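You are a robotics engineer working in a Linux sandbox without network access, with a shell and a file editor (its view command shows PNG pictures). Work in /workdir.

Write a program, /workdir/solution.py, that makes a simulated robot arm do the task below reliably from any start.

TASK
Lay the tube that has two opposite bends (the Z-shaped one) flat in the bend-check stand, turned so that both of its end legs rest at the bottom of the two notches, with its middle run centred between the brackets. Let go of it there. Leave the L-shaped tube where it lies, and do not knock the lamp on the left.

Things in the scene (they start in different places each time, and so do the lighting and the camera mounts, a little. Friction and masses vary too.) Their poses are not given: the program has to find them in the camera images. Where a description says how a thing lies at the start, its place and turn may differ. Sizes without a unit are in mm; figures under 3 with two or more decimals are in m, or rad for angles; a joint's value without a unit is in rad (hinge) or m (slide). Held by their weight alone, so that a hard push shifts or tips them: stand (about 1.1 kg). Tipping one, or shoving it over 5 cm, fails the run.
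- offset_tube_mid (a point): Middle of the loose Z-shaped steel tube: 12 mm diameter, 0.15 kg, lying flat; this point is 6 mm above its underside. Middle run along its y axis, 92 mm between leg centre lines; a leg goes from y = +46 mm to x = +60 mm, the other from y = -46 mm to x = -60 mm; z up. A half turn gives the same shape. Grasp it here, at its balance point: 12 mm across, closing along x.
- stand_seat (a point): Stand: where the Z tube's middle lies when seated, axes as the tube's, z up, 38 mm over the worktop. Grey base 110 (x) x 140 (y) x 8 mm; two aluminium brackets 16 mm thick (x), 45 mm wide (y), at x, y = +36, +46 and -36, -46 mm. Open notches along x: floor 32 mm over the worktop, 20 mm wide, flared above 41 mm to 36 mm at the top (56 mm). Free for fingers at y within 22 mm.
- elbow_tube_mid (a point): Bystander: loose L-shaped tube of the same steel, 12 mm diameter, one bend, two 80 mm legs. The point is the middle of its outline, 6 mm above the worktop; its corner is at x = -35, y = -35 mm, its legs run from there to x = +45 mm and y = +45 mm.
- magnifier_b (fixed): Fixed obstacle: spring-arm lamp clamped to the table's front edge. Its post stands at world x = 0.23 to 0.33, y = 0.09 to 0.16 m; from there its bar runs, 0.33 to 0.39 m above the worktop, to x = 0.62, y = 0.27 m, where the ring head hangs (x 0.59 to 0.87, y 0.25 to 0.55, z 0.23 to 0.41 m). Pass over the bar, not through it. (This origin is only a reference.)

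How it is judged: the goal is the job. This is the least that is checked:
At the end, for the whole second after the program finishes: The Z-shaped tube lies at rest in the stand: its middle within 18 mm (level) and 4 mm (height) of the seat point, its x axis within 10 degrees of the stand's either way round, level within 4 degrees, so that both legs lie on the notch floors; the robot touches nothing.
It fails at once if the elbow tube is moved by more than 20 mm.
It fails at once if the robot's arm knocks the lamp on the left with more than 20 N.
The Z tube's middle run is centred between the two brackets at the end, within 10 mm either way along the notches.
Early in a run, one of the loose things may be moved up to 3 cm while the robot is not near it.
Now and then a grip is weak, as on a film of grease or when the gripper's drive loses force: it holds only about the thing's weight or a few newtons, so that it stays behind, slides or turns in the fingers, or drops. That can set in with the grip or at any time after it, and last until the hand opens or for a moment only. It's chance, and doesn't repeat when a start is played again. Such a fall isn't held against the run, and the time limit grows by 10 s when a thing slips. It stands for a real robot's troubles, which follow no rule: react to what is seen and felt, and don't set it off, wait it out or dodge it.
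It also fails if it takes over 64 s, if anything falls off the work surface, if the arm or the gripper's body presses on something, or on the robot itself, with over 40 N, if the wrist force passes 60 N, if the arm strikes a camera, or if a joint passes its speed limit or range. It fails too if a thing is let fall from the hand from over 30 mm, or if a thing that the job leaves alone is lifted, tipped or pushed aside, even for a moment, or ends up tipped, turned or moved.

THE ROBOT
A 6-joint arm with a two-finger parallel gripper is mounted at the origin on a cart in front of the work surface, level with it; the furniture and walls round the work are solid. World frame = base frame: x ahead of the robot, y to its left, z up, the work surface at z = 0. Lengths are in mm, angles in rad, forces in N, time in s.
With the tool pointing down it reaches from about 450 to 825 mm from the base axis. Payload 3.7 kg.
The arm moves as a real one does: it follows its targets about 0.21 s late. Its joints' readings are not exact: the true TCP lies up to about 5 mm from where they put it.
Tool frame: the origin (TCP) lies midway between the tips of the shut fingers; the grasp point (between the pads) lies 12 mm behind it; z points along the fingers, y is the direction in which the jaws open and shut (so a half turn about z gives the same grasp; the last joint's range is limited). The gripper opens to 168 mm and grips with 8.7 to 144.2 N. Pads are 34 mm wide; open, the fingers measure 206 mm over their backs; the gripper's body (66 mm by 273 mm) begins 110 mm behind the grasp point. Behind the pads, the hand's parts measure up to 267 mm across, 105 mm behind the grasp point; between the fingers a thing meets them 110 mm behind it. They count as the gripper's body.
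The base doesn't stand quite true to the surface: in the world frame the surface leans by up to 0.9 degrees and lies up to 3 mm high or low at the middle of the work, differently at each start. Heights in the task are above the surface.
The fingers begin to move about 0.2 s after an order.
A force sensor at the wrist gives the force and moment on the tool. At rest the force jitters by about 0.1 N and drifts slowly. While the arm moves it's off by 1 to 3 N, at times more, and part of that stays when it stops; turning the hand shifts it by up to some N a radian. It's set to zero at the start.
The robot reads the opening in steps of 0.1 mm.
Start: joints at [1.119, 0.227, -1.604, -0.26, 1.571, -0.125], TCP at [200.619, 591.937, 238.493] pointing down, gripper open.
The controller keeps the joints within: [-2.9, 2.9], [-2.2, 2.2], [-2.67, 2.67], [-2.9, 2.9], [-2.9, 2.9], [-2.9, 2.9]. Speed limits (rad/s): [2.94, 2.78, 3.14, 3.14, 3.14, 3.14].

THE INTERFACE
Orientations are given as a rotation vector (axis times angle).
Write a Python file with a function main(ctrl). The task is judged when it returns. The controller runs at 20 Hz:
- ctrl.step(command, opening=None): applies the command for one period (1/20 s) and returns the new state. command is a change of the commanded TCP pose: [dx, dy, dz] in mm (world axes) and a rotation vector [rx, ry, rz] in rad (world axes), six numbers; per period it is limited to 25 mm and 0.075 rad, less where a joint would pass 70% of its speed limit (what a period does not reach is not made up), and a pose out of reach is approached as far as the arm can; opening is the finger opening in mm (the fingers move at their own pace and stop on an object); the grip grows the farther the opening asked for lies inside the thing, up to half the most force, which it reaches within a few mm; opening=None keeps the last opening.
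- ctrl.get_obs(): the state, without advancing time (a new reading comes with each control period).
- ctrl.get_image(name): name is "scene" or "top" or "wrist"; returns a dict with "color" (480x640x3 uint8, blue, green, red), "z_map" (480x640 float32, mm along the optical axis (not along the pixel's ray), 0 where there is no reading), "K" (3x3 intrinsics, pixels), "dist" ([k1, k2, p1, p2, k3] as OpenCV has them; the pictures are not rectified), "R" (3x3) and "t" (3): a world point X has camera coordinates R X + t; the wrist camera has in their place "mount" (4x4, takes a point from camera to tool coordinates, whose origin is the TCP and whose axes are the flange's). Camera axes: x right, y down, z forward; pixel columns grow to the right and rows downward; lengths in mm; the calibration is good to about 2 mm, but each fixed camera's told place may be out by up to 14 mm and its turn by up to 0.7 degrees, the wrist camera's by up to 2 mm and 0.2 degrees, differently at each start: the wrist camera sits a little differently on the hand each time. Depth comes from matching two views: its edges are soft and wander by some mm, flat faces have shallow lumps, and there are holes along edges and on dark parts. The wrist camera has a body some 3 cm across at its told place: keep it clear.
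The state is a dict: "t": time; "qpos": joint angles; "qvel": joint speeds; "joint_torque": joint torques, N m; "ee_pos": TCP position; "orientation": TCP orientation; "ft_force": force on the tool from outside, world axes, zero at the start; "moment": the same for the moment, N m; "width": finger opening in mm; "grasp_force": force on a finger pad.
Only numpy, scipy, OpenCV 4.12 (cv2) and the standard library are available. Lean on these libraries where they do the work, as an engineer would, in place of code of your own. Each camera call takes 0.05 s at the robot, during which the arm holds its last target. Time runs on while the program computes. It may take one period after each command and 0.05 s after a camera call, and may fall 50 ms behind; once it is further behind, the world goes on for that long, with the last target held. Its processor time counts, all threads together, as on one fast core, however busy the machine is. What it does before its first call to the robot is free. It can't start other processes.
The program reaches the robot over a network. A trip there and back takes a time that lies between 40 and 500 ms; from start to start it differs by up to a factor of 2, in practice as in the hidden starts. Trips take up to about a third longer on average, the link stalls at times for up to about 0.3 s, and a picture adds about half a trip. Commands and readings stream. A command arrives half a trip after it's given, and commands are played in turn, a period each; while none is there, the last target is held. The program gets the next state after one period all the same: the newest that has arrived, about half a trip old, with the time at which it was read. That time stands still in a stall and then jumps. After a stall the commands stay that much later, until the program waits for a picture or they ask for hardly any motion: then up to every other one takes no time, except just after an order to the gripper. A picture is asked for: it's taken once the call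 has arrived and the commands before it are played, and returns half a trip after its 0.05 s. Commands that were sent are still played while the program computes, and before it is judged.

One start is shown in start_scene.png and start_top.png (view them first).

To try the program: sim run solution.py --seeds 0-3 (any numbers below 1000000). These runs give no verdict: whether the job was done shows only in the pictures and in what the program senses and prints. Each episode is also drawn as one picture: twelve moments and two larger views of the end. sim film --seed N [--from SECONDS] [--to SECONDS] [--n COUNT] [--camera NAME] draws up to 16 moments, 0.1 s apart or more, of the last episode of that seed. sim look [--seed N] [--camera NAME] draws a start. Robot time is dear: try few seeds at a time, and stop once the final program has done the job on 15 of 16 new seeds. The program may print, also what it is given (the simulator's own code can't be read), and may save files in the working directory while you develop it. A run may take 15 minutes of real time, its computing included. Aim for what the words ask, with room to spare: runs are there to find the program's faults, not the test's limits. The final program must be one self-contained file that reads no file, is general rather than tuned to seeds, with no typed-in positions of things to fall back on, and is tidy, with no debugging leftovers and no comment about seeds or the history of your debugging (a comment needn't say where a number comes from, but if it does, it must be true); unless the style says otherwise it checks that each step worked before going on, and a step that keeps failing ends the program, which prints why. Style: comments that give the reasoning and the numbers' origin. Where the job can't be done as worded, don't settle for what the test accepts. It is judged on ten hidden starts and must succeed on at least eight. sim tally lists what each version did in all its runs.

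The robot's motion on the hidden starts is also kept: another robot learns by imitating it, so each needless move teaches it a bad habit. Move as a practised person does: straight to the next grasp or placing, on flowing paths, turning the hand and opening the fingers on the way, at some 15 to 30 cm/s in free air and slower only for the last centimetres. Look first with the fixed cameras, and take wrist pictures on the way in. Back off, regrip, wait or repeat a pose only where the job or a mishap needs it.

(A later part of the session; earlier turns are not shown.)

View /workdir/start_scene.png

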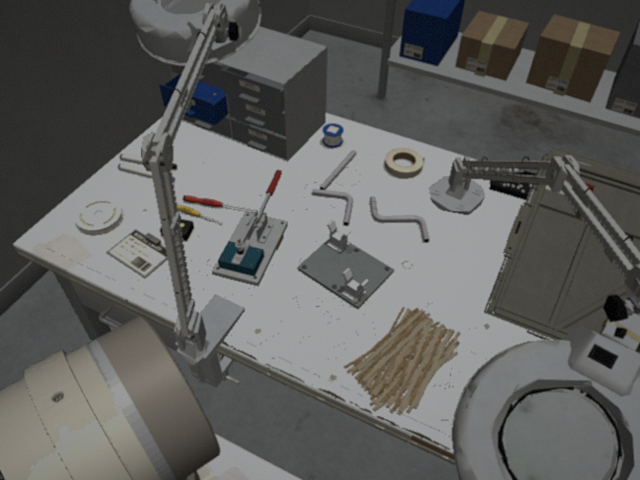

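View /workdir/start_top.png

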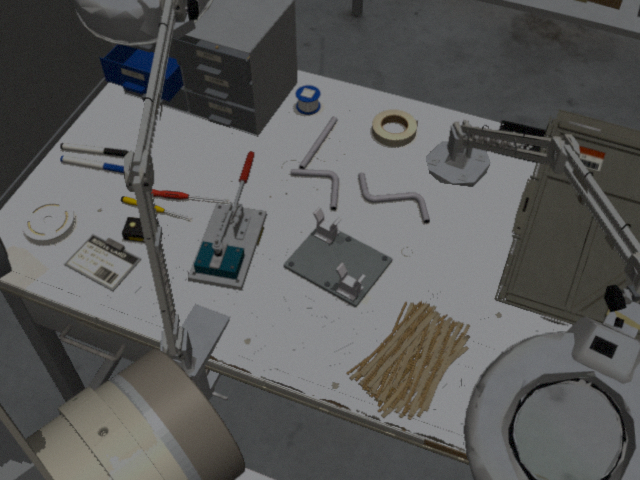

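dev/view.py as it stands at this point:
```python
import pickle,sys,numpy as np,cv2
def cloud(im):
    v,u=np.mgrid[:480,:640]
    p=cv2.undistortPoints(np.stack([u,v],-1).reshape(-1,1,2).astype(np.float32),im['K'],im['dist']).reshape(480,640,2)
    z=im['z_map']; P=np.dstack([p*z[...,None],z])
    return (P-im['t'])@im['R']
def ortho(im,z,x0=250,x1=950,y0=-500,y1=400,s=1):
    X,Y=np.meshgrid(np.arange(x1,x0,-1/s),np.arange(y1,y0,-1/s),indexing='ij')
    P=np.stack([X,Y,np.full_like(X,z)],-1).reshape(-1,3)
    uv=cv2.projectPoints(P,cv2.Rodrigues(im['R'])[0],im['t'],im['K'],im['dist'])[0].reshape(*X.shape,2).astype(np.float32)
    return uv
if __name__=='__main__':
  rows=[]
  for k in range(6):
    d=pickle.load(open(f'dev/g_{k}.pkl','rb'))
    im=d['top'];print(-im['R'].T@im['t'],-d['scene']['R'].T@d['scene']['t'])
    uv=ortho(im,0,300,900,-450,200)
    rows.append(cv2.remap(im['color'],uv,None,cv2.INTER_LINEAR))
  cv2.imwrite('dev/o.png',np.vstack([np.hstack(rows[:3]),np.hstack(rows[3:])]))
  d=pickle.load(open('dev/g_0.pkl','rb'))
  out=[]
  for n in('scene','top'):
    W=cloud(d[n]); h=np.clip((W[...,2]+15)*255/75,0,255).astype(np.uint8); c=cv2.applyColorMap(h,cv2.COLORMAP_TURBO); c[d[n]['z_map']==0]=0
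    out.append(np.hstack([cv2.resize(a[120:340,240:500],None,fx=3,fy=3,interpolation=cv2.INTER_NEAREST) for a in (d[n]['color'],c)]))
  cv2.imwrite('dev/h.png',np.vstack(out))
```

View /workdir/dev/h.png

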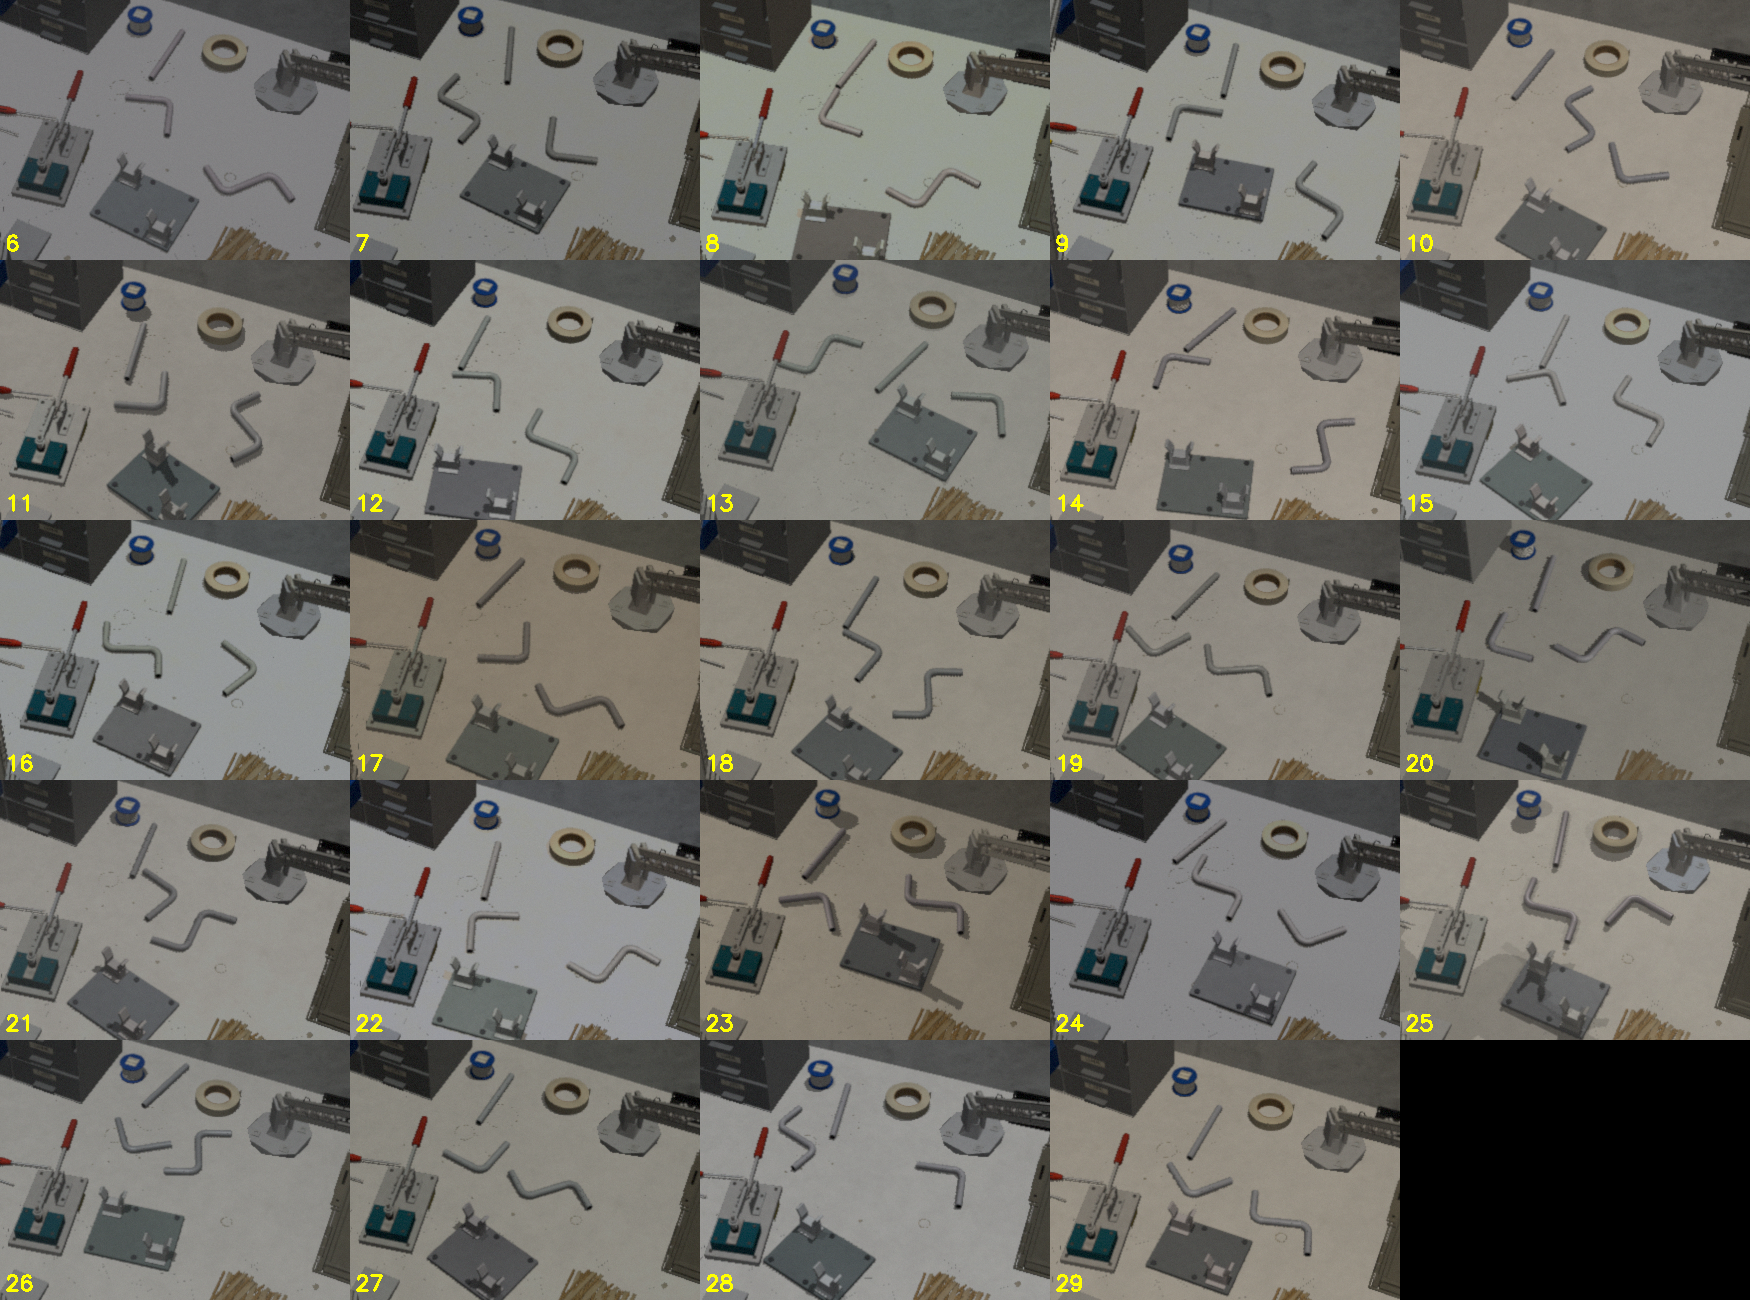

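```bash
cd /workdir; cat > dev/explore.py <<'E'
import pickle, numpy as np
from scipy.spatial.transform import Rotation as Ro
def down(y): return Ro.from_euler('z',y,degrees=True)*Ro.from_euler('x',np.pi)
def main(ctrl):
    o=ctrl.get_obs(); S={'p':o['ee_pos'].copy(),'r':Ro.from_rotvec(o['orientation'])}
    log=[];pics=[]
    def step(p,r,op=None):
        o=ctrl.step(np.r_[p-S['p'],(r*S['r'].inv()).as_rotvec()],op); S['p'],S['r']=p,r
        log.append(dict(o,cp=p,cr=r.as_rotvec())); return o
    def go(p,y,T,op=None):
        p0,r0=S['p'],S['r']; rv=(down(y)*r0.inv()).as_rotvec(); n=int(T*20)
        for i in range(1,n+1):
            s=(1-np.cos(np.pi*i/n))/2
            step(p0+s*(np.array(p)-p0),Ro.from_rotvec(rv*s)*r0,op)
    def hold(n,op=None):
        for i in range(n): step(S['p'],S['r'],op)
    def pic(n,tag):
        a=ctrl.get_obs(); im=ctrl.get_image(n); pics.append(dict(im,name=n,tag=tag,before=a,obs=ctrl.get_obs(),k=len(log)))
    go([290,500,460],60,1.4); go([560,20,460],20,2.5,50); pic('scene','high')
    go([630,0,250],-18,1.4); pic('wrist','250 moving'); hold(8); pic('wrist','250')
    go([670,72,120],-18,1); pic('wrist','120 moving'); hold(8); pic('wrist','120');pic('scene','120');pic('top','120')
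    go([670,72,70],-18,.6); hold(8); pic('wrist','70')
    go([565,-12,110],72,1.6,12); hold(8); pic('wrist','stand');pic('scene','stand')
    go([640,-110,90],0,1.4);go([640,-110,12],0,1.); hold(10); pic('wrist','low');pic('scene','low');pic('top','low')
    f0=log[-1]['ft_force'][2]
    for i in range(100):
        o=step(S['p']-[0,0,.2],S['r'])
        if o['ft_force'][2]-f0>4: break
    hold(10); go([640,-110,40],0,.6); hold(5)
    pickle.dump((log,pics),open('/workdir/dev/ex.pkl','wb'))
E
sim run dev/explore.py --seeds 0
```

```text
seed 0: stopped at 15.47 s: the arm or the gripper's body pressed on something with over 40 N (gripper body/arm wrist3 on magnifier_c16) (15.47 s)
  peaks (forces smoothed over 0.04 s; joint_speed as a share of its limit): {'wrist_N': 33.67, 'joint_speed': 0.51}
seed 0 drawn, picture: /workdir/pics/film_7_0.png
1 run
```

View /workdir/pics/film_7_0.png

```bash
ls /workdir/dev
```

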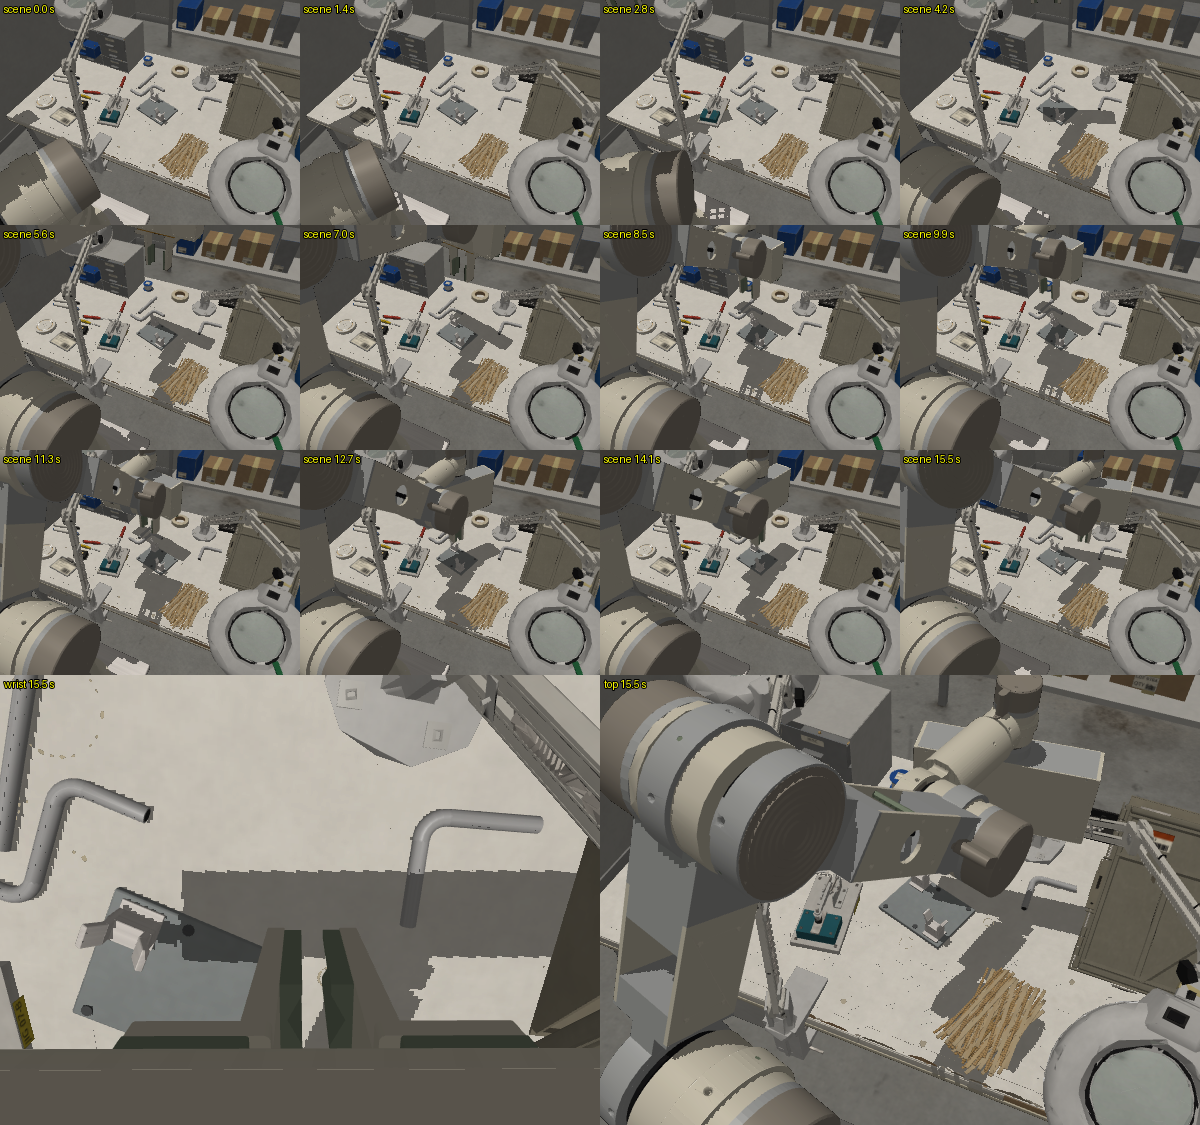

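```text
explore.py
g_0.pkl
g_1.pkl
g_2.pkl
g_3.pkl
g_4.pkl
g_5.pkl
grab.py
h.png
hm.py
o.png
view.py
```

```bash
cd /workdir; python3 - <<'E'
s=open('dev/explore.py').read()
s=s.replace("go([640,-110,90],0,1.4);go([640,-110,12],0,1.)","pickle.dump((log,pics),open('/workdir/dev/ex.pkl','wb'));go([660,-70,90],80,1.);go([660,-70,12],80,1.)").replace("go([640,-110,40],0,.6)","go([660,-70,40],80,.6)")
open('dev/explore.py','w').write(s)
E
sim run dev/explore.py --seeds 0; cat > dev/exv.py <<'E'
import sys; sys.path.insert(0,'dev')
from view import *
from scipy.spatial.transform import Rotation as Ro
np.set_printoptions(precision=2,suppress=True,linewidth=170)
log,pics=pickle.load(open('dev/ex.pkl','rb'))
out=[]
for p in pics:
    if p['name']!='wrist': continue
    o=p['obs'];T=np.eye(4);T[:3,:3]=Ro.from_rotvec(o['orientation']).as_matrix();T[:3,3]=o['ee_pos']
    C=np.linalg.inv(T@p['mount']);p['R']=C[:3,:3];p['t']=C[:3,3]
    W=cloud(p); m=(p['z_map']>0)&(abs(W[...,2])<12); 
    Q=W[m][::7];keep=np.ones(len(Q),bool)
    A=np.c_[Q[:,:2]-[650,0],np.ones(len(Q))]
    for th in (5,3,2,1.5,1.5):
        c=np.linalg.lstsq(A[keep],Q[keep,2],rcond=None)[0]; r=Q[:,2]-A@c; keep=abs(r)<th
    print(p['tag'],p['before']['t'],o['t'],log[p['k']]['t'],o['ee_pos'],c*[1000,1000,1],r[keep].std())
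    h=W[...,2]-((W[...,:2]-[650,0])@c[:2]+c[2])
    cm=cv2.applyColorMap(np.clip((h+5)*255/30,0,255).astype(np.uint8),cv2.COLORMAP_TURBO); cm[p['z_map']==0]=0
    if 'moving' not in p['tag']: out.append(np.hstack([p['color'],cm]))
cv2.imwrite('dev/h.png',np.vstack(out[:4]))
for l in log[::6]+log[-75:]: print(round(l['t'],2),l['cp'],l['ee_pos'],l['ft_force'],round(l['width'],1),l['qpos'])
E
python3 dev/exv.py
```

View /workdir/dev/h.png

```text
seed 0: stopped at 20.21 s: the force at the wrist passed 60 N (20.21 s)
  peaks (forces smoothed over 0.04 s; joint_speed as a share of its limit): {'wrist_N': 60.63, 'joint_speed': 0.51}
seed 0 drawn, picture: /workdir/pics/film_8_0.png
1 run
250 moving 5.6167 6.025 6.05 [628.2    0.81 253.18] [ 4.41 12.7  -2.11] 0.7377584802436323
250 6.4333 6.8333 6.9 [630.11   0.17 250.6 ] [ 3.92 12.45  7.11] 0.7302420685299253
120 moving 7.8417 8.2333 8.2833 [666.71  70.15 121.51] [ 2.71 13.17 -4.49] 0.6799878028808245
120 8.6417 8.9833 9.7667 [670.13  72.11 120.65] [ 3.89 13.09  6.74] 0.6769621604014391
70 10.675 11.1 11.1417 [670.48  72.15  71.49] [ 4.07 13.28  6.5 ] 0.652512824715334
Traceback (most recent call last):
  File "/workdir/dev/exv.py", line 16, in <module>
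    print(p['tag'],p['before']['t'],o['t'],log[p['k']]['t'],o['ee_pos'],c*[1000,1000,1],r[keep].std())
                                           ~~~^^^^^^^^
IndexError: list index out of range
```

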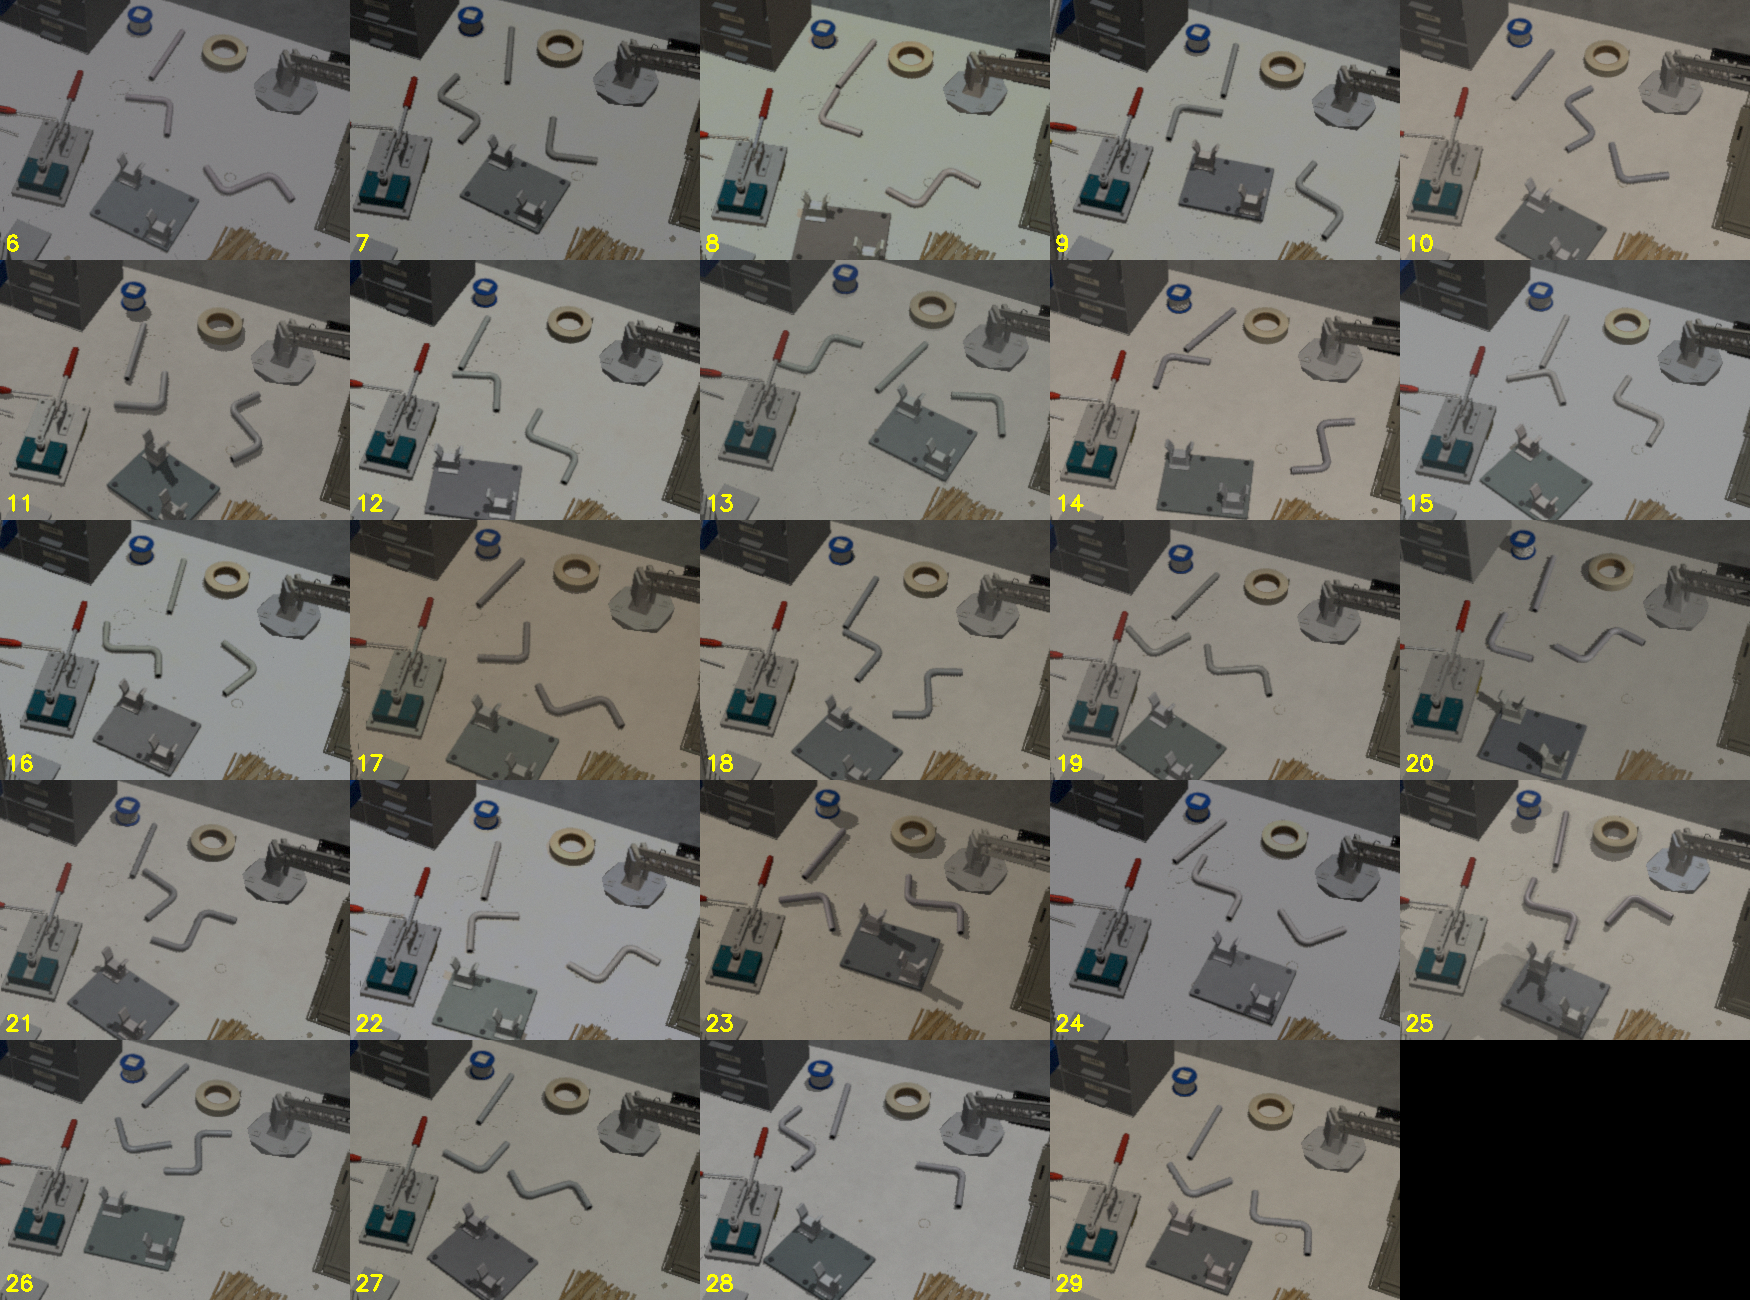

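```bash
cd /workdir; sed -i "s/log\[p\['k'\]\]\['t'\],//; s/log\[::6\]+log\[-75:\]/log[:100:6]+log[100:]/; s/out\[:4\]/out/" dev/exv.py; python3 dev/exv.py
```

View /workdir/dev/h.png

```text
250 moving 5.6167 6.025 [628.2    0.81 253.18] [ 4.41 12.7  -2.11] 0.7377584802436323
250 6.4333 6.8333 [630.11   0.17 250.6 ] [ 3.92 12.45  7.11] 0.7302420685299253
120 moving 7.8417 8.2333 [666.71  70.15 121.51] [ 2.71 13.17 -4.49] 0.6799878028808245
120 8.6417 8.9833 [670.13  72.11 120.65] [ 3.89 13.09  6.74] 0.6769621604014391
70 10.675 11.1 [670.48  72.15  71.49] [ 4.07 13.28  6.5 ] 0.652512824715334
stand 13.1083 13.5 [565.13 -11.58 110.24] [ 1.58 10.27  6.97] 0.6714917531606595
0.0 [200.81 591.46 238.67] [200.53 591.75 237.97] [0. 0. 0.] 168.0 [ 1.12  0.23 -1.6  -0.26  1.57 -0.13]
0.24 [213.63 578.31 270.49] [200.55 591.79 238.03] [-0.08 -0.07 -0.21] 168.0 [ 1.12  0.23 -1.6  -0.26  1.57 -0.13]
0.52 [240.26 551.01 336.56] [205.08 586.51 249.95] [-0.44  0.61 -1.64] 168.0 [ 1.11  0.21 -1.59 -0.22  1.57 -0.13]
0.82 [269.07 521.47 408.05] [226.   566.62 301.43] [-1.25 -0.16 -0.47] 168.0 [ 1.06  0.15 -1.5  -0.08  1.57 -0.13]
1.12 [287.49 502.57 453.77] [254.3  538.75 371.32] [-0.54  0.59  0.23] 168.0 [ 1.    0.11 -1.33  0.12  1.57 -0.13]
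1.45 [292.39 495.75 460.  ] [281.3  510.6  439.36] [ 0.48 -1.39  1.01] 168.0 [ 0.93  0.11 -1.11  0.33  1.57 -0.13]
1.74 [311.02 462.64 460.  ] [290.12 500.22 459.65] [0.17 0.42 0.43] 167.8 [ 0.91  0.13 -1.03  0.41  1.57 -0.14]
2.02 [345.65 401.07 460.  ] [299.24 483.42 459.8 ] [-0.25  0.78 -0.03] 130.5 [ 0.88  0.1  -1.05  0.41  1.57 -0.14]
2.36 [391.43 319.69 460.  ] [330.19 429.03 461.22] [-0.01 -0.11 -0.35] 77.2 [ 0.77  0.02 -1.14  0.41  1.57 -0.17]
2.65 [441.92 229.92 460.  ] [366.51 365.83 461.54] [0.57 0.44 0.29] 50.2 [ 0.63 -0.05 -1.21  0.41  1.57 -0.22]
2.92 [490.04 144.38 460.  ] [409.36 290.24 462.14] [ 1.81 -0.12 -0.34] 49.9 [ 0.46 -0.1  -1.25  0.41  1.57 -0.28]
3.23 [529.02  75.08 460.  ] [461.04 196.16 461.6 ] [ 1.39 -1.25 -0.58] 49.9 [ 0.25 -0.1  -1.26  0.41  1.57 -0.36]
3.49 [553.39  31.75 460.  ] [499.67 126.16 461.3 ] [ 1.34 -0.04 -0.85] 49.9 [ 0.1  -0.06 -1.22  0.41  1.57 -0.41]
4.22 [560.22  19.94 459.34] [558.56  22.85 460.3 ] [ 1.38 -1.39  0.09] 49.9 [-0.1   0.07 -1.09  0.41  1.57 -0.45]
4.55 [570.25  17.07 429.25] [559.82  20.87 460.9 ] [ 0.97 -0.36 -0.28] 49.9 [-0.1   0.08 -1.08  0.41  1.57 -0.45]
4.84 [591.08  11.12 366.76] [563.72  19.42 451.4 ] [ 0.48 -0.81  0.82] 49.9 [-0.1   0.08 -1.11  0.38  1.57 -0.42]
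5.16 [613.62   4.68 299.14] [579.26  14.97 406.  ] [-0.79 -1.67 -1.09] 49.9 [-0.11  0.08 -1.26  0.23  1.57 -0.28]
5.37 [624.64   1.53 266.09] [594.44  10.66 360.45] [ 0.44 -1.01  0.24] 49.9 [-0.11  0.1  -1.37  0.09  1.57 -0.14]
5.41 [626.53   0.99 260.4 ] [597.59   9.77 350.81] [ 0.08  0.14 -1.47] 49.9 [-0.11  0.11 -1.39  0.06  1.57 -0.11]
5.46 [628.04   0.56 255.89] [601.32   8.69 339.3 ] [ 0.16 -1.29  0.31] 49.9 [-0.12  0.12 -1.42  0.03  1.57 -0.08]
5.5 [629.12   0.25 252.63] [604.36   7.82 329.86] [-0.01 -1.95  0.05] 49.9 [-0.12  0.13 -1.44  0.    1.57 -0.05]
5.55 [629.78   0.06 250.66] [607.88   6.8  318.8 ] [ 1.   -0.66  1.08] 49.9 [-0.12  0.14 -1.46 -0.03  1.57 -0.02]
5.62 [630.   0. 250.] [612.29   5.5  304.78] [ 0.68 -0.6  -0.33] 49.9 [-0.12  0.16 -1.48 -0.07  1.57  0.02]
6.05 [630.   0. 250.] [628.58   0.73 252.6 ] [ 1.11 -1.39 -0.8 ] 49.9 [-0.12  0.23 -1.56 -0.21  1.57  0.18]
6.1 [630.   0. 250.] [629.22   0.61 252.08] [ 1.19 -1.06 -0.38] 49.9 [-0.12  0.23 -1.56 -0.22  1.57  0.18]
6.18 [630.   0. 250.] [629.92   0.51 252.05] [ 0.92 -1.35  0.21] 49.9 [-0.12  0.23 -1.56 -0.22  1.57  0.19]
6.23 [630.   0. 250.] [630.13   0.48 252.07] [ 0.84 -1.47  0.14] 49.9 [-0.12  0.23 -1.56 -0.22  1.57  0.19]
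6.28 [630.   0. 250.] [630.22   0.47 251.97] [ 0.68 -1.37  0.  ] 49.9 [-0.12  0.23 -1.56 -0.22  1.57  0.19]
6.33 [630.   0. 250.] [630.24   0.44 251.81] [ 0.8  -1.53  0.25] 49.9 [-0.12  0.23 -1.56 -0.22  1.57  0.19]
6.38 [630.   0. 250.] [630.22   0.39 251.55] [ 1.14 -1.32 -0.19] 49.9 [-0.12  0.23 -1.56 -0.22  1.57  0.19]
6.43 [630.   0. 250.] [630.18   0.36 251.24] [ 0.8  -1.38 -0.09] 49.9 [-0.12  0.23 -1.56 -0.22  1.57  0.19]
6.9 [630.25   0.44 249.2 ] [630.1    0.17 250.57] [ 0.8  -1.37  0.17] 49.9 [-0.12  0.23 -1.56 -0.22  1.57  0.19]
6.95 [630.98   1.76 246.82] [630.1    0.17 250.56] [ 0.84 -1.22  0.1 ] 49.9 [-0.12  0.23 -1.56 -0.22  1.57  0.19]
6.99 [632.18   3.92 242.92] [630.1    0.17 250.55] [ 0.98 -1.23  0.08] 49.9 [-0.12  0.23 -1.56 -0.22  1.57  0.19]
7.04 [633.82   6.88 237.59] [630.1    0.16 250.54] [ 0.9  -1.19  0.05] 49.9 [-0.12  0.23 -1.56 -0.22  1.57  0.19]
7.08 [635.86  10.54 230.96] [630.1    0.16 250.54] [ 1.01 -1.28 -0.08] 49.9 [-0.12  0.23 -1.56 -0.22  1.57  0.19]
7.13 [638.24  14.84 223.21] [630.1    0.16 250.53] [ 0.76 -1.27  0.02] 49.9 [-0.12  0.23 -1.56 -0.22  1.57  0.19]
7.17 [640.92  19.66 214.51] [630.14   0.16 250.51] [ 0.85 -1.14  0.31] 49.9 [-0.12  0.23 -1.56 -0.22  1.57  0.19]
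7.22 [643.82  24.88 205.09] [630.31   0.14 250.38] [ 0.62 -1.09  0.28] 49.9 [-0.12  0.23 -1.56 -0.22  1.57  0.19]
7.28 [646.87  30.37 195.17] [630.84   0.21 249.69] [ 0.72 -1.97  0.59] 49.9 [-0.12  0.23 -1.56 -0.23  1.57  0.19]
7.33 [650.  36. 185.] [631.48   0.84 248.23] [ 1.07 -1.91  0.95] 49.9 [-0.12  0.24 -1.56 -0.23  1.57  0.19]
7.34 [653.13  41.63 174.83] [631.74   1.2  247.52] [ 1.24 -2.42  1.09] 49.9 [-0.12  0.24 -1.56 -0.23  1.57  0.19]
7.39 [656.18  47.12 164.91] [632.76   2.79 244.71] [ 0.3  -1.87  2.22] 49.9 [-0.12  0.24 -1.57 -0.24  1.57  0.2 ]
7.48 [659.08  52.34 155.49] [635.58   7.76 236.21] [ 0.56 -1.6   1.28] 49.9 [-0.11  0.26 -1.58 -0.27  1.57  0.21]
7.55 [661.76  57.16 146.79] [638.26  12.85 227.25] [ 1.39 -1.58  0.72] 49.9 [-0.1   0.27 -1.58 -0.29  1.57  0.21]
7.6 [664.14  61.46 139.04] [640.59  17.25 219.34] [ 0.64 -1.5   0.21] 49.9 [-0.09  0.29 -1.59 -0.31  1.57  0.22]
7.63 [666.18  65.12 132.41] [642.29  20.4  213.63] [ 0.4  -1.71  0.32] 49.9 [-0.09  0.3  -1.6  -0.32  1.57  0.23]
7.68 [667.82  68.08 127.08] [644.85  25.36 204.56] [-0.35 -1.56  0.5 ] 49.9 [-0.08  0.31 -1.6  -0.35  1.57  0.23]
7.74 [669.02  70.24 123.18] [647.92  31.3  193.66] [ 0.39 -1.    0.28] 49.9 [-0.07  0.34 -1.61 -0.37  1.57  0.24]
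7.79 [669.75  71.56 120.8 ] [650.72  36.49 184.23] [ 0.99 -0.87  0.49] 49.9 [-0.06  0.36 -1.61 -0.4   1.57  0.25]
7.84 [670.  72. 120.] [653.53  41.74 174.71] [ 1.44 -1.02  0.31] 49.9 [-0.06  0.38 -1.62 -0.42  1.57  0.26]
8.28 [670.  72. 120.] [667.73  70.89 120.85] [ 1.16 -0.98 -1.07] 49.9 [-0.01  0.5  -1.62 -0.54  1.57  0.3 ]
8.32 [670.  72. 120.] [668.59  71.19 121.07] [ 1.04 -1.84 -0.07] 49.9 [-0.01  0.5  -1.62 -0.54  1.57  0.3 ]
8.38 [670.  72. 120.] [669.47  71.35 121.67] [ 0.96 -1.72 -0.  ] 49.9 [-0.01  0.5  -1.62 -0.55  1.57  0.3 ]
8.42 [670.  72. 120.] [669.98  71.4  122.11] [ 0.87 -1.39  0.44] 49.9 [-0.01  0.5  -1.62 -0.55  1.57  0.3 ]
8.47 [670.  72. 120.] [670.33  71.45 122.37] [ 0.8  -1.46  0.35] 49.9 [-0.01  0.5  -1.62 -0.55  1.57  0.31]
8.52 [670.  72. 120.] [670.44  71.52 122.29] [ 0.84 -1.31  0.15] 49.9 [-0.01  0.5  -1.62 -0.55  1.57  0.31]
8.52 [670.  72. 120.] [670.44  71.52 122.29] [ 0.84 -1.31  0.15] 49.9 [-0.01  0.5  -1.62 -0.55  1.57  0.31]
8.64 [670.  72. 120.] [670.29  71.76 121.47] [ 0.81 -1.76 -0.15] 49.9 [-0.01  0.5  -1.62 -0.55  1.57  0.31]
9.77 [670.    72.   119.15] [670.11  72.16 120.54] [ 0.78 -1.41  0.1 ] 49.9 [-0.01  0.5  -1.62 -0.55  1.57  0.31]
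9.83 [670.    72.   116.65] [670.11  72.16 120.54] [ 0.83 -1.5   0.09] 49.9 [-0.01  0.5  -1.62 -0.55  1.57  0.31]
9.88 [670.    72.   112.68] [670.11  72.16 120.54] [ 0.9  -1.49 -0.07] 49.9 [-0.01  0.5  -1.62 -0.55  1.57  0.31]
9.93 [670.   72.  107.5] [670.11  72.16 120.54] [ 1.05 -1.44 -0.04] 49.9 [-0.01  0.5  -1.62 -0.55  1.57  0.31]
9.97 [670.    72.   101.47] [670.11  72.16 120.54] [ 0.83 -1.43  0.03] 49.9 [-0.01  0.5  -1.62 -0.55  1.57  0.31]
10.03 [670.  72.  95.] [670.12  72.16 120.54] [ 0.86 -1.37 -0.11] 49.9 [-0.01  0.5  -1.62 -0.55  1.57  0.31]
10.07 [670.    72.    88.53] [670.2   72.16 120.56] [ 0.66 -1.3   0.1 ] 49.9 [-0.01  0.5  -1.62 -0.55  1.57  0.31]
10.12 [670.   72.   82.5] [670.48  72.16 120.57] [ 0.98 -1.42  0.02] 49.9 [-0.01  0.5  -1.62 -0.55  1.57  0.31]
10.17 [670.    72.    77.32] [671.16  72.15 120.36] [ 0.83 -0.97  1.11] 49.9 [-0.01  0.5  -1.62 -0.55  1.57  0.31]
10.22 [670.    72.    73.35] [671.71  72.15 119.09] [ 0.73 -1.17  1.56] 49.9 [-0.01  0.51 -1.62 -0.56  1.57  0.31]
10.28 [670.    72.    70.85] [671.78  72.15 115.57] [ 0.45 -1.82  1.56] 49.9 [-0.01  0.51 -1.62 -0.57  1.57  0.31]
10.32 [670.  72.  70.] [671.48  72.15 110.94] [ 1.6  -1.53  1.01] 49.9 [-0.01  0.52 -1.63 -0.58  1.57  0.31]
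10.38 [670.  72.  70.] [670.83  72.16 105.37] [ 0.85 -1.79 -0.27] 49.9 [-0.01  0.53 -1.63 -0.59  1.57  0.31]
10.43 [670.  72.  70.] [670.3   72.16  99.66] [ 1.02 -1.28  0.04] 49.9 [-0.01  0.54 -1.64 -0.6   1.57  0.31]
10.47 [670.  72.  70.] [670.1   72.16  95.01] [ 1.43 -0.9  -0.13] 49.9 [-0.01  0.54 -1.64 -0.61  1.57  0.31]
10.52 [670.  72.  70.] [669.98  72.16  89.51] [ 1.04 -1.79  0.04] 49.9 [-0.01  0.55 -1.65 -0.63  1.57  0.31]
10.54 [670.  72.  70.] [669.91  72.16  86.82] [ 1.83 -1.82  0.21] 49.9 [-0.01  0.56 -1.65 -0.63  1.57  0.31]
10.56 [670.  72.  70.] [669.84  72.16  85.06] [ 1.41 -1.48 -0.24] 49.9 [-0.01  0.56 -1.65 -0.64  1.57  0.31]
10.61 [670.  72.  70.] [669.58  72.16  80.11] [ 1.18 -2.08 -0.83] 49.9 [-0.01  0.57 -1.65 -0.65  1.57  0.31]
10.68 [670.  72.  70.] [669.22  72.16  74.92] [ 1.16 -1.71 -0.44] 49.9 [-0.01  0.58 -1.66 -0.66  1.57  0.31]
11.14 [669.75  71.8   70.1 ] [670.43  72.16  71.34] [ 0.61 -1.42  0.05] 49.9 [-0.01  0.59 -1.66 -0.68  1.57  0.31]
11.19 [668.99  71.19  70.38] [670.34  72.16  71.14] [ 0.69 -1.23 -0.16] 49.9 [-0.01  0.59 -1.66 -0.68  1.57  0.31]
11.27 [667.74  70.19  70.86] [670.24  72.16  70.88] [ 0.74 -1.36 -0.05] 49.9 [-0.01  0.59 -1.66 -0.68  1.57  0.31]
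11.32 [666.    68.8   71.52] [670.19  72.16  70.77] [ 0.63 -1.51 -0.19] 49.9 [-0.01  0.59 -1.66 -0.68  1.57  0.31]
11.37 [663.8   67.04  72.36] [670.16  72.16  70.69] [ 0.67 -1.41 -0.11] 49.9 [-0.01  0.59 -1.66 -0.68  1.57  0.31]
11.42 [661.15  64.92  73.37] [670.13  72.15  70.64] [ 0.8  -1.59 -0.17] 49.9 [-0.01  0.59 -1.66 -0.68  1.57  0.31]
11.47 [658.08  62.47  74.54] [670.01  72.16  70.52] [ 0.96 -1.46 -0.18] 49.9 [-0.01  0.59 -1.66 -0.68  1.57  0.31]
11.49 [654.62  59.7   75.86] [669.85  72.16  70.36] [ 1.08 -1.2  -0.37] 49.9 [-0.01  0.59 -1.66 -0.68  1.57  0.3 ]
11.54 [650.81  56.64  77.31] [669.16  72.16  69.9 ] [ 1.38 -1.43 -0.69] 48.9 [-0.01  0.59 -1.66 -0.68  1.57  0.3 ]
11.62 [646.67  53.33  78.89] [667.52  71.61  69.68] [ 0.84 -1.29 -0.31] 40.3 [-0.01  0.58 -1.67 -0.68  1.57  0.27]
11.67 [642.25  49.8   80.57] [666.22  70.71  70.09] [ 1.25 -1.46  0.11] 33.1 [-0.01  0.58 -1.68 -0.68  1.57  0.25]
11.71 [637.59  46.07  82.35] [664.92  69.65  70.66] [ 1.24 -1.25  0.11] 26.7 [-0.01  0.57 -1.68 -0.68  1.57  0.23]
11.76 [632.74  42.19  84.19] [662.96  68.02  71.49] [ 1.63 -1.5   0.24] 19.0 [-0.01  0.57 -1.69 -0.69  1.57  0.2 ]
11.81 [627.74  38.19  86.1 ] [660.56  66.04  72.47] [ 0.91 -1.26  0.2 ] 14.5 [-0.02  0.56 -1.7  -0.69  1.57  0.16]
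11.86 [622.65  34.12  88.04] [657.72  63.72  73.59] [ 0.39 -1.69  0.25] 12.8 [-0.02  0.55 -1.71 -0.69  1.57  0.11]
11.88 [617.5  30.   90. ] [656.68  62.87  74.  ] [ 0.55 -1.73 -0.53] 12.6 [-0.02  0.55 -1.71 -0.69  1.57  0.1 ]
11.93 [612.35  25.88  91.96] [653.42  60.18  75.35] [ 2.07 -1.88  0.16] 12.3 [-0.03  0.54 -1.73 -0.69  1.57  0.04]
12.01 [607.26  21.81  93.9 ] [647.47  55.27  77.86] [ 1.16 -1.31 -0.92] 12.0 [-0.03  0.52 -1.75 -0.7   1.57 -0.06]
12.07 [602.26  17.81  95.81] [642.72  51.44  79.71] [ 1.53 -0.69 -0.5 ] 12.0 [-0.04  0.5  -1.77 -0.7   1.57 -0.13]
12.12 [597.41  13.93  97.65] [638.37  47.91  81.42] [ 1.26 -1.21  0.16] 12.0 [-0.05  0.49 -1.79 -0.7   1.57 -0.2 ]
12.15 [592.75  10.2   99.43] [635.44  45.5   82.64] [ 2.12 -0.95 -0.4 ] 12.0 [-0.05  0.48 -1.8  -0.7   1.57 -0.25]
12.17 [588.33   6.67 101.11] [633.97  44.28  83.26] [ 1.07 -0.9  -1.08] 12.0 [-0.05  0.47 -1.8  -0.7   1.57 -0.28]
12.22 [584.19   3.36 102.69] [629.43  40.56  85.13] [ 1.24 -1.3   0.67] 12.0 [-0.06  0.46 -1.82 -0.7   1.57 -0.35]
12.31 [580.38   0.3  104.14] [620.62  33.44  88.57] [ 1.29 -0.63 -0.09] 12.0 [-0.07  0.43 -1.85 -0.71  1.57 -0.49]
12.36 [576.92  -2.47 105.46] [615.67  29.43  90.51] [ 1.58  0.81 -0.98] 12.0 [-0.08  0.41 -1.87 -0.71  1.57 -0.57]
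12.41 [573.85  -4.92 106.63] [610.73  25.41  92.51] [-0.22  0.6  -0.27] 12.0 [-0.09  0.4  -1.88 -0.71  1.57 -0.65]
12.43 [571.2   -7.04 107.64] [609.09  24.07  93.17] [-0.2   0.62  0.09] 12.0 [-0.09  0.39 -1.89 -0.71  1.57 -0.68]
12.47 [569.    -8.8  108.48] [605.08  20.76  94.84] [-0.64  0.99  0.36] 12.0 [-0.1   0.38 -1.9  -0.71  1.57 -0.75]
12.52 [567.26 -10.19 109.14] [600.63  17.02  96.81] [-0.06  1.01 -0.02] 12.0 [-0.1   0.36 -1.92 -0.71  1.57 -0.82]
12.59 [566.01 -11.19 109.62] [594.35  11.85  99.44] [0.06 0.48 0.08] 12.0 [-0.11  0.34 -1.94 -0.71  1.57 -0.92]
12.65 [565.25 -11.8  109.9 ] [589.66   8.03 101.29] [0.29 0.11 0.3 ] 12.0 [-0.12  0.33 -1.95 -0.71  1.57 -1.  ]
12.7 [565. -12. 110.] [585.88   4.86 102.88] [-0.28 -1.48  0.02] 12.0 [-0.13  0.31 -1.97 -0.71  1.57 -1.07]
12.76 [565. -12. 110.] [581.73   1.39 104.65] [-0.54 -0.29  0.46] 12.0 [-0.13  0.3  -1.98 -0.71  1.57 -1.14]
12.81 [565. -12. 110.] [578.43  -1.32 106.01] [-0.63  0.03  0.14] 12.0 [-0.14  0.29 -1.99 -0.71  1.57 -1.19]
12.86 [565. -12. 110.] [575.49  -3.73 107.24] [-0.69 -0.34 -0.18] 12.0 [-0.14  0.28 -2.   -0.71  1.57 -1.24]
12.9 [565. -12. 110.] [573.33  -5.51 108.14] [-0.47 -0.27 -0.34] 12.0 [-0.15  0.27 -2.01 -0.71  1.57 -1.28]
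12.93 [565. -12. 110.] [572.18  -6.46 108.62] [-0.14 -0.91 -0.09] 12.0 [-0.15  0.27 -2.01 -0.71  1.57 -1.3 ]
12.97 [565. -12. 110.] [570.19  -8.08 109.43] [ 0.24 -0.75  0.64] 12.0 [-0.15  0.26 -2.02 -0.71  1.57 -1.33]
13.06 [565. -12. 110.] [567.88  -9.96 110.37] [-0.28 -0.18  0.39] 12.0 [-0.16  0.25 -2.02 -0.71  1.57 -1.37]
13.11 [565. -12. 110.] [567.03 -10.61 110.66] [-0.17  0.17  0.14] 12.0 [-0.16  0.25 -2.03 -0.7   1.57 -1.38]
```

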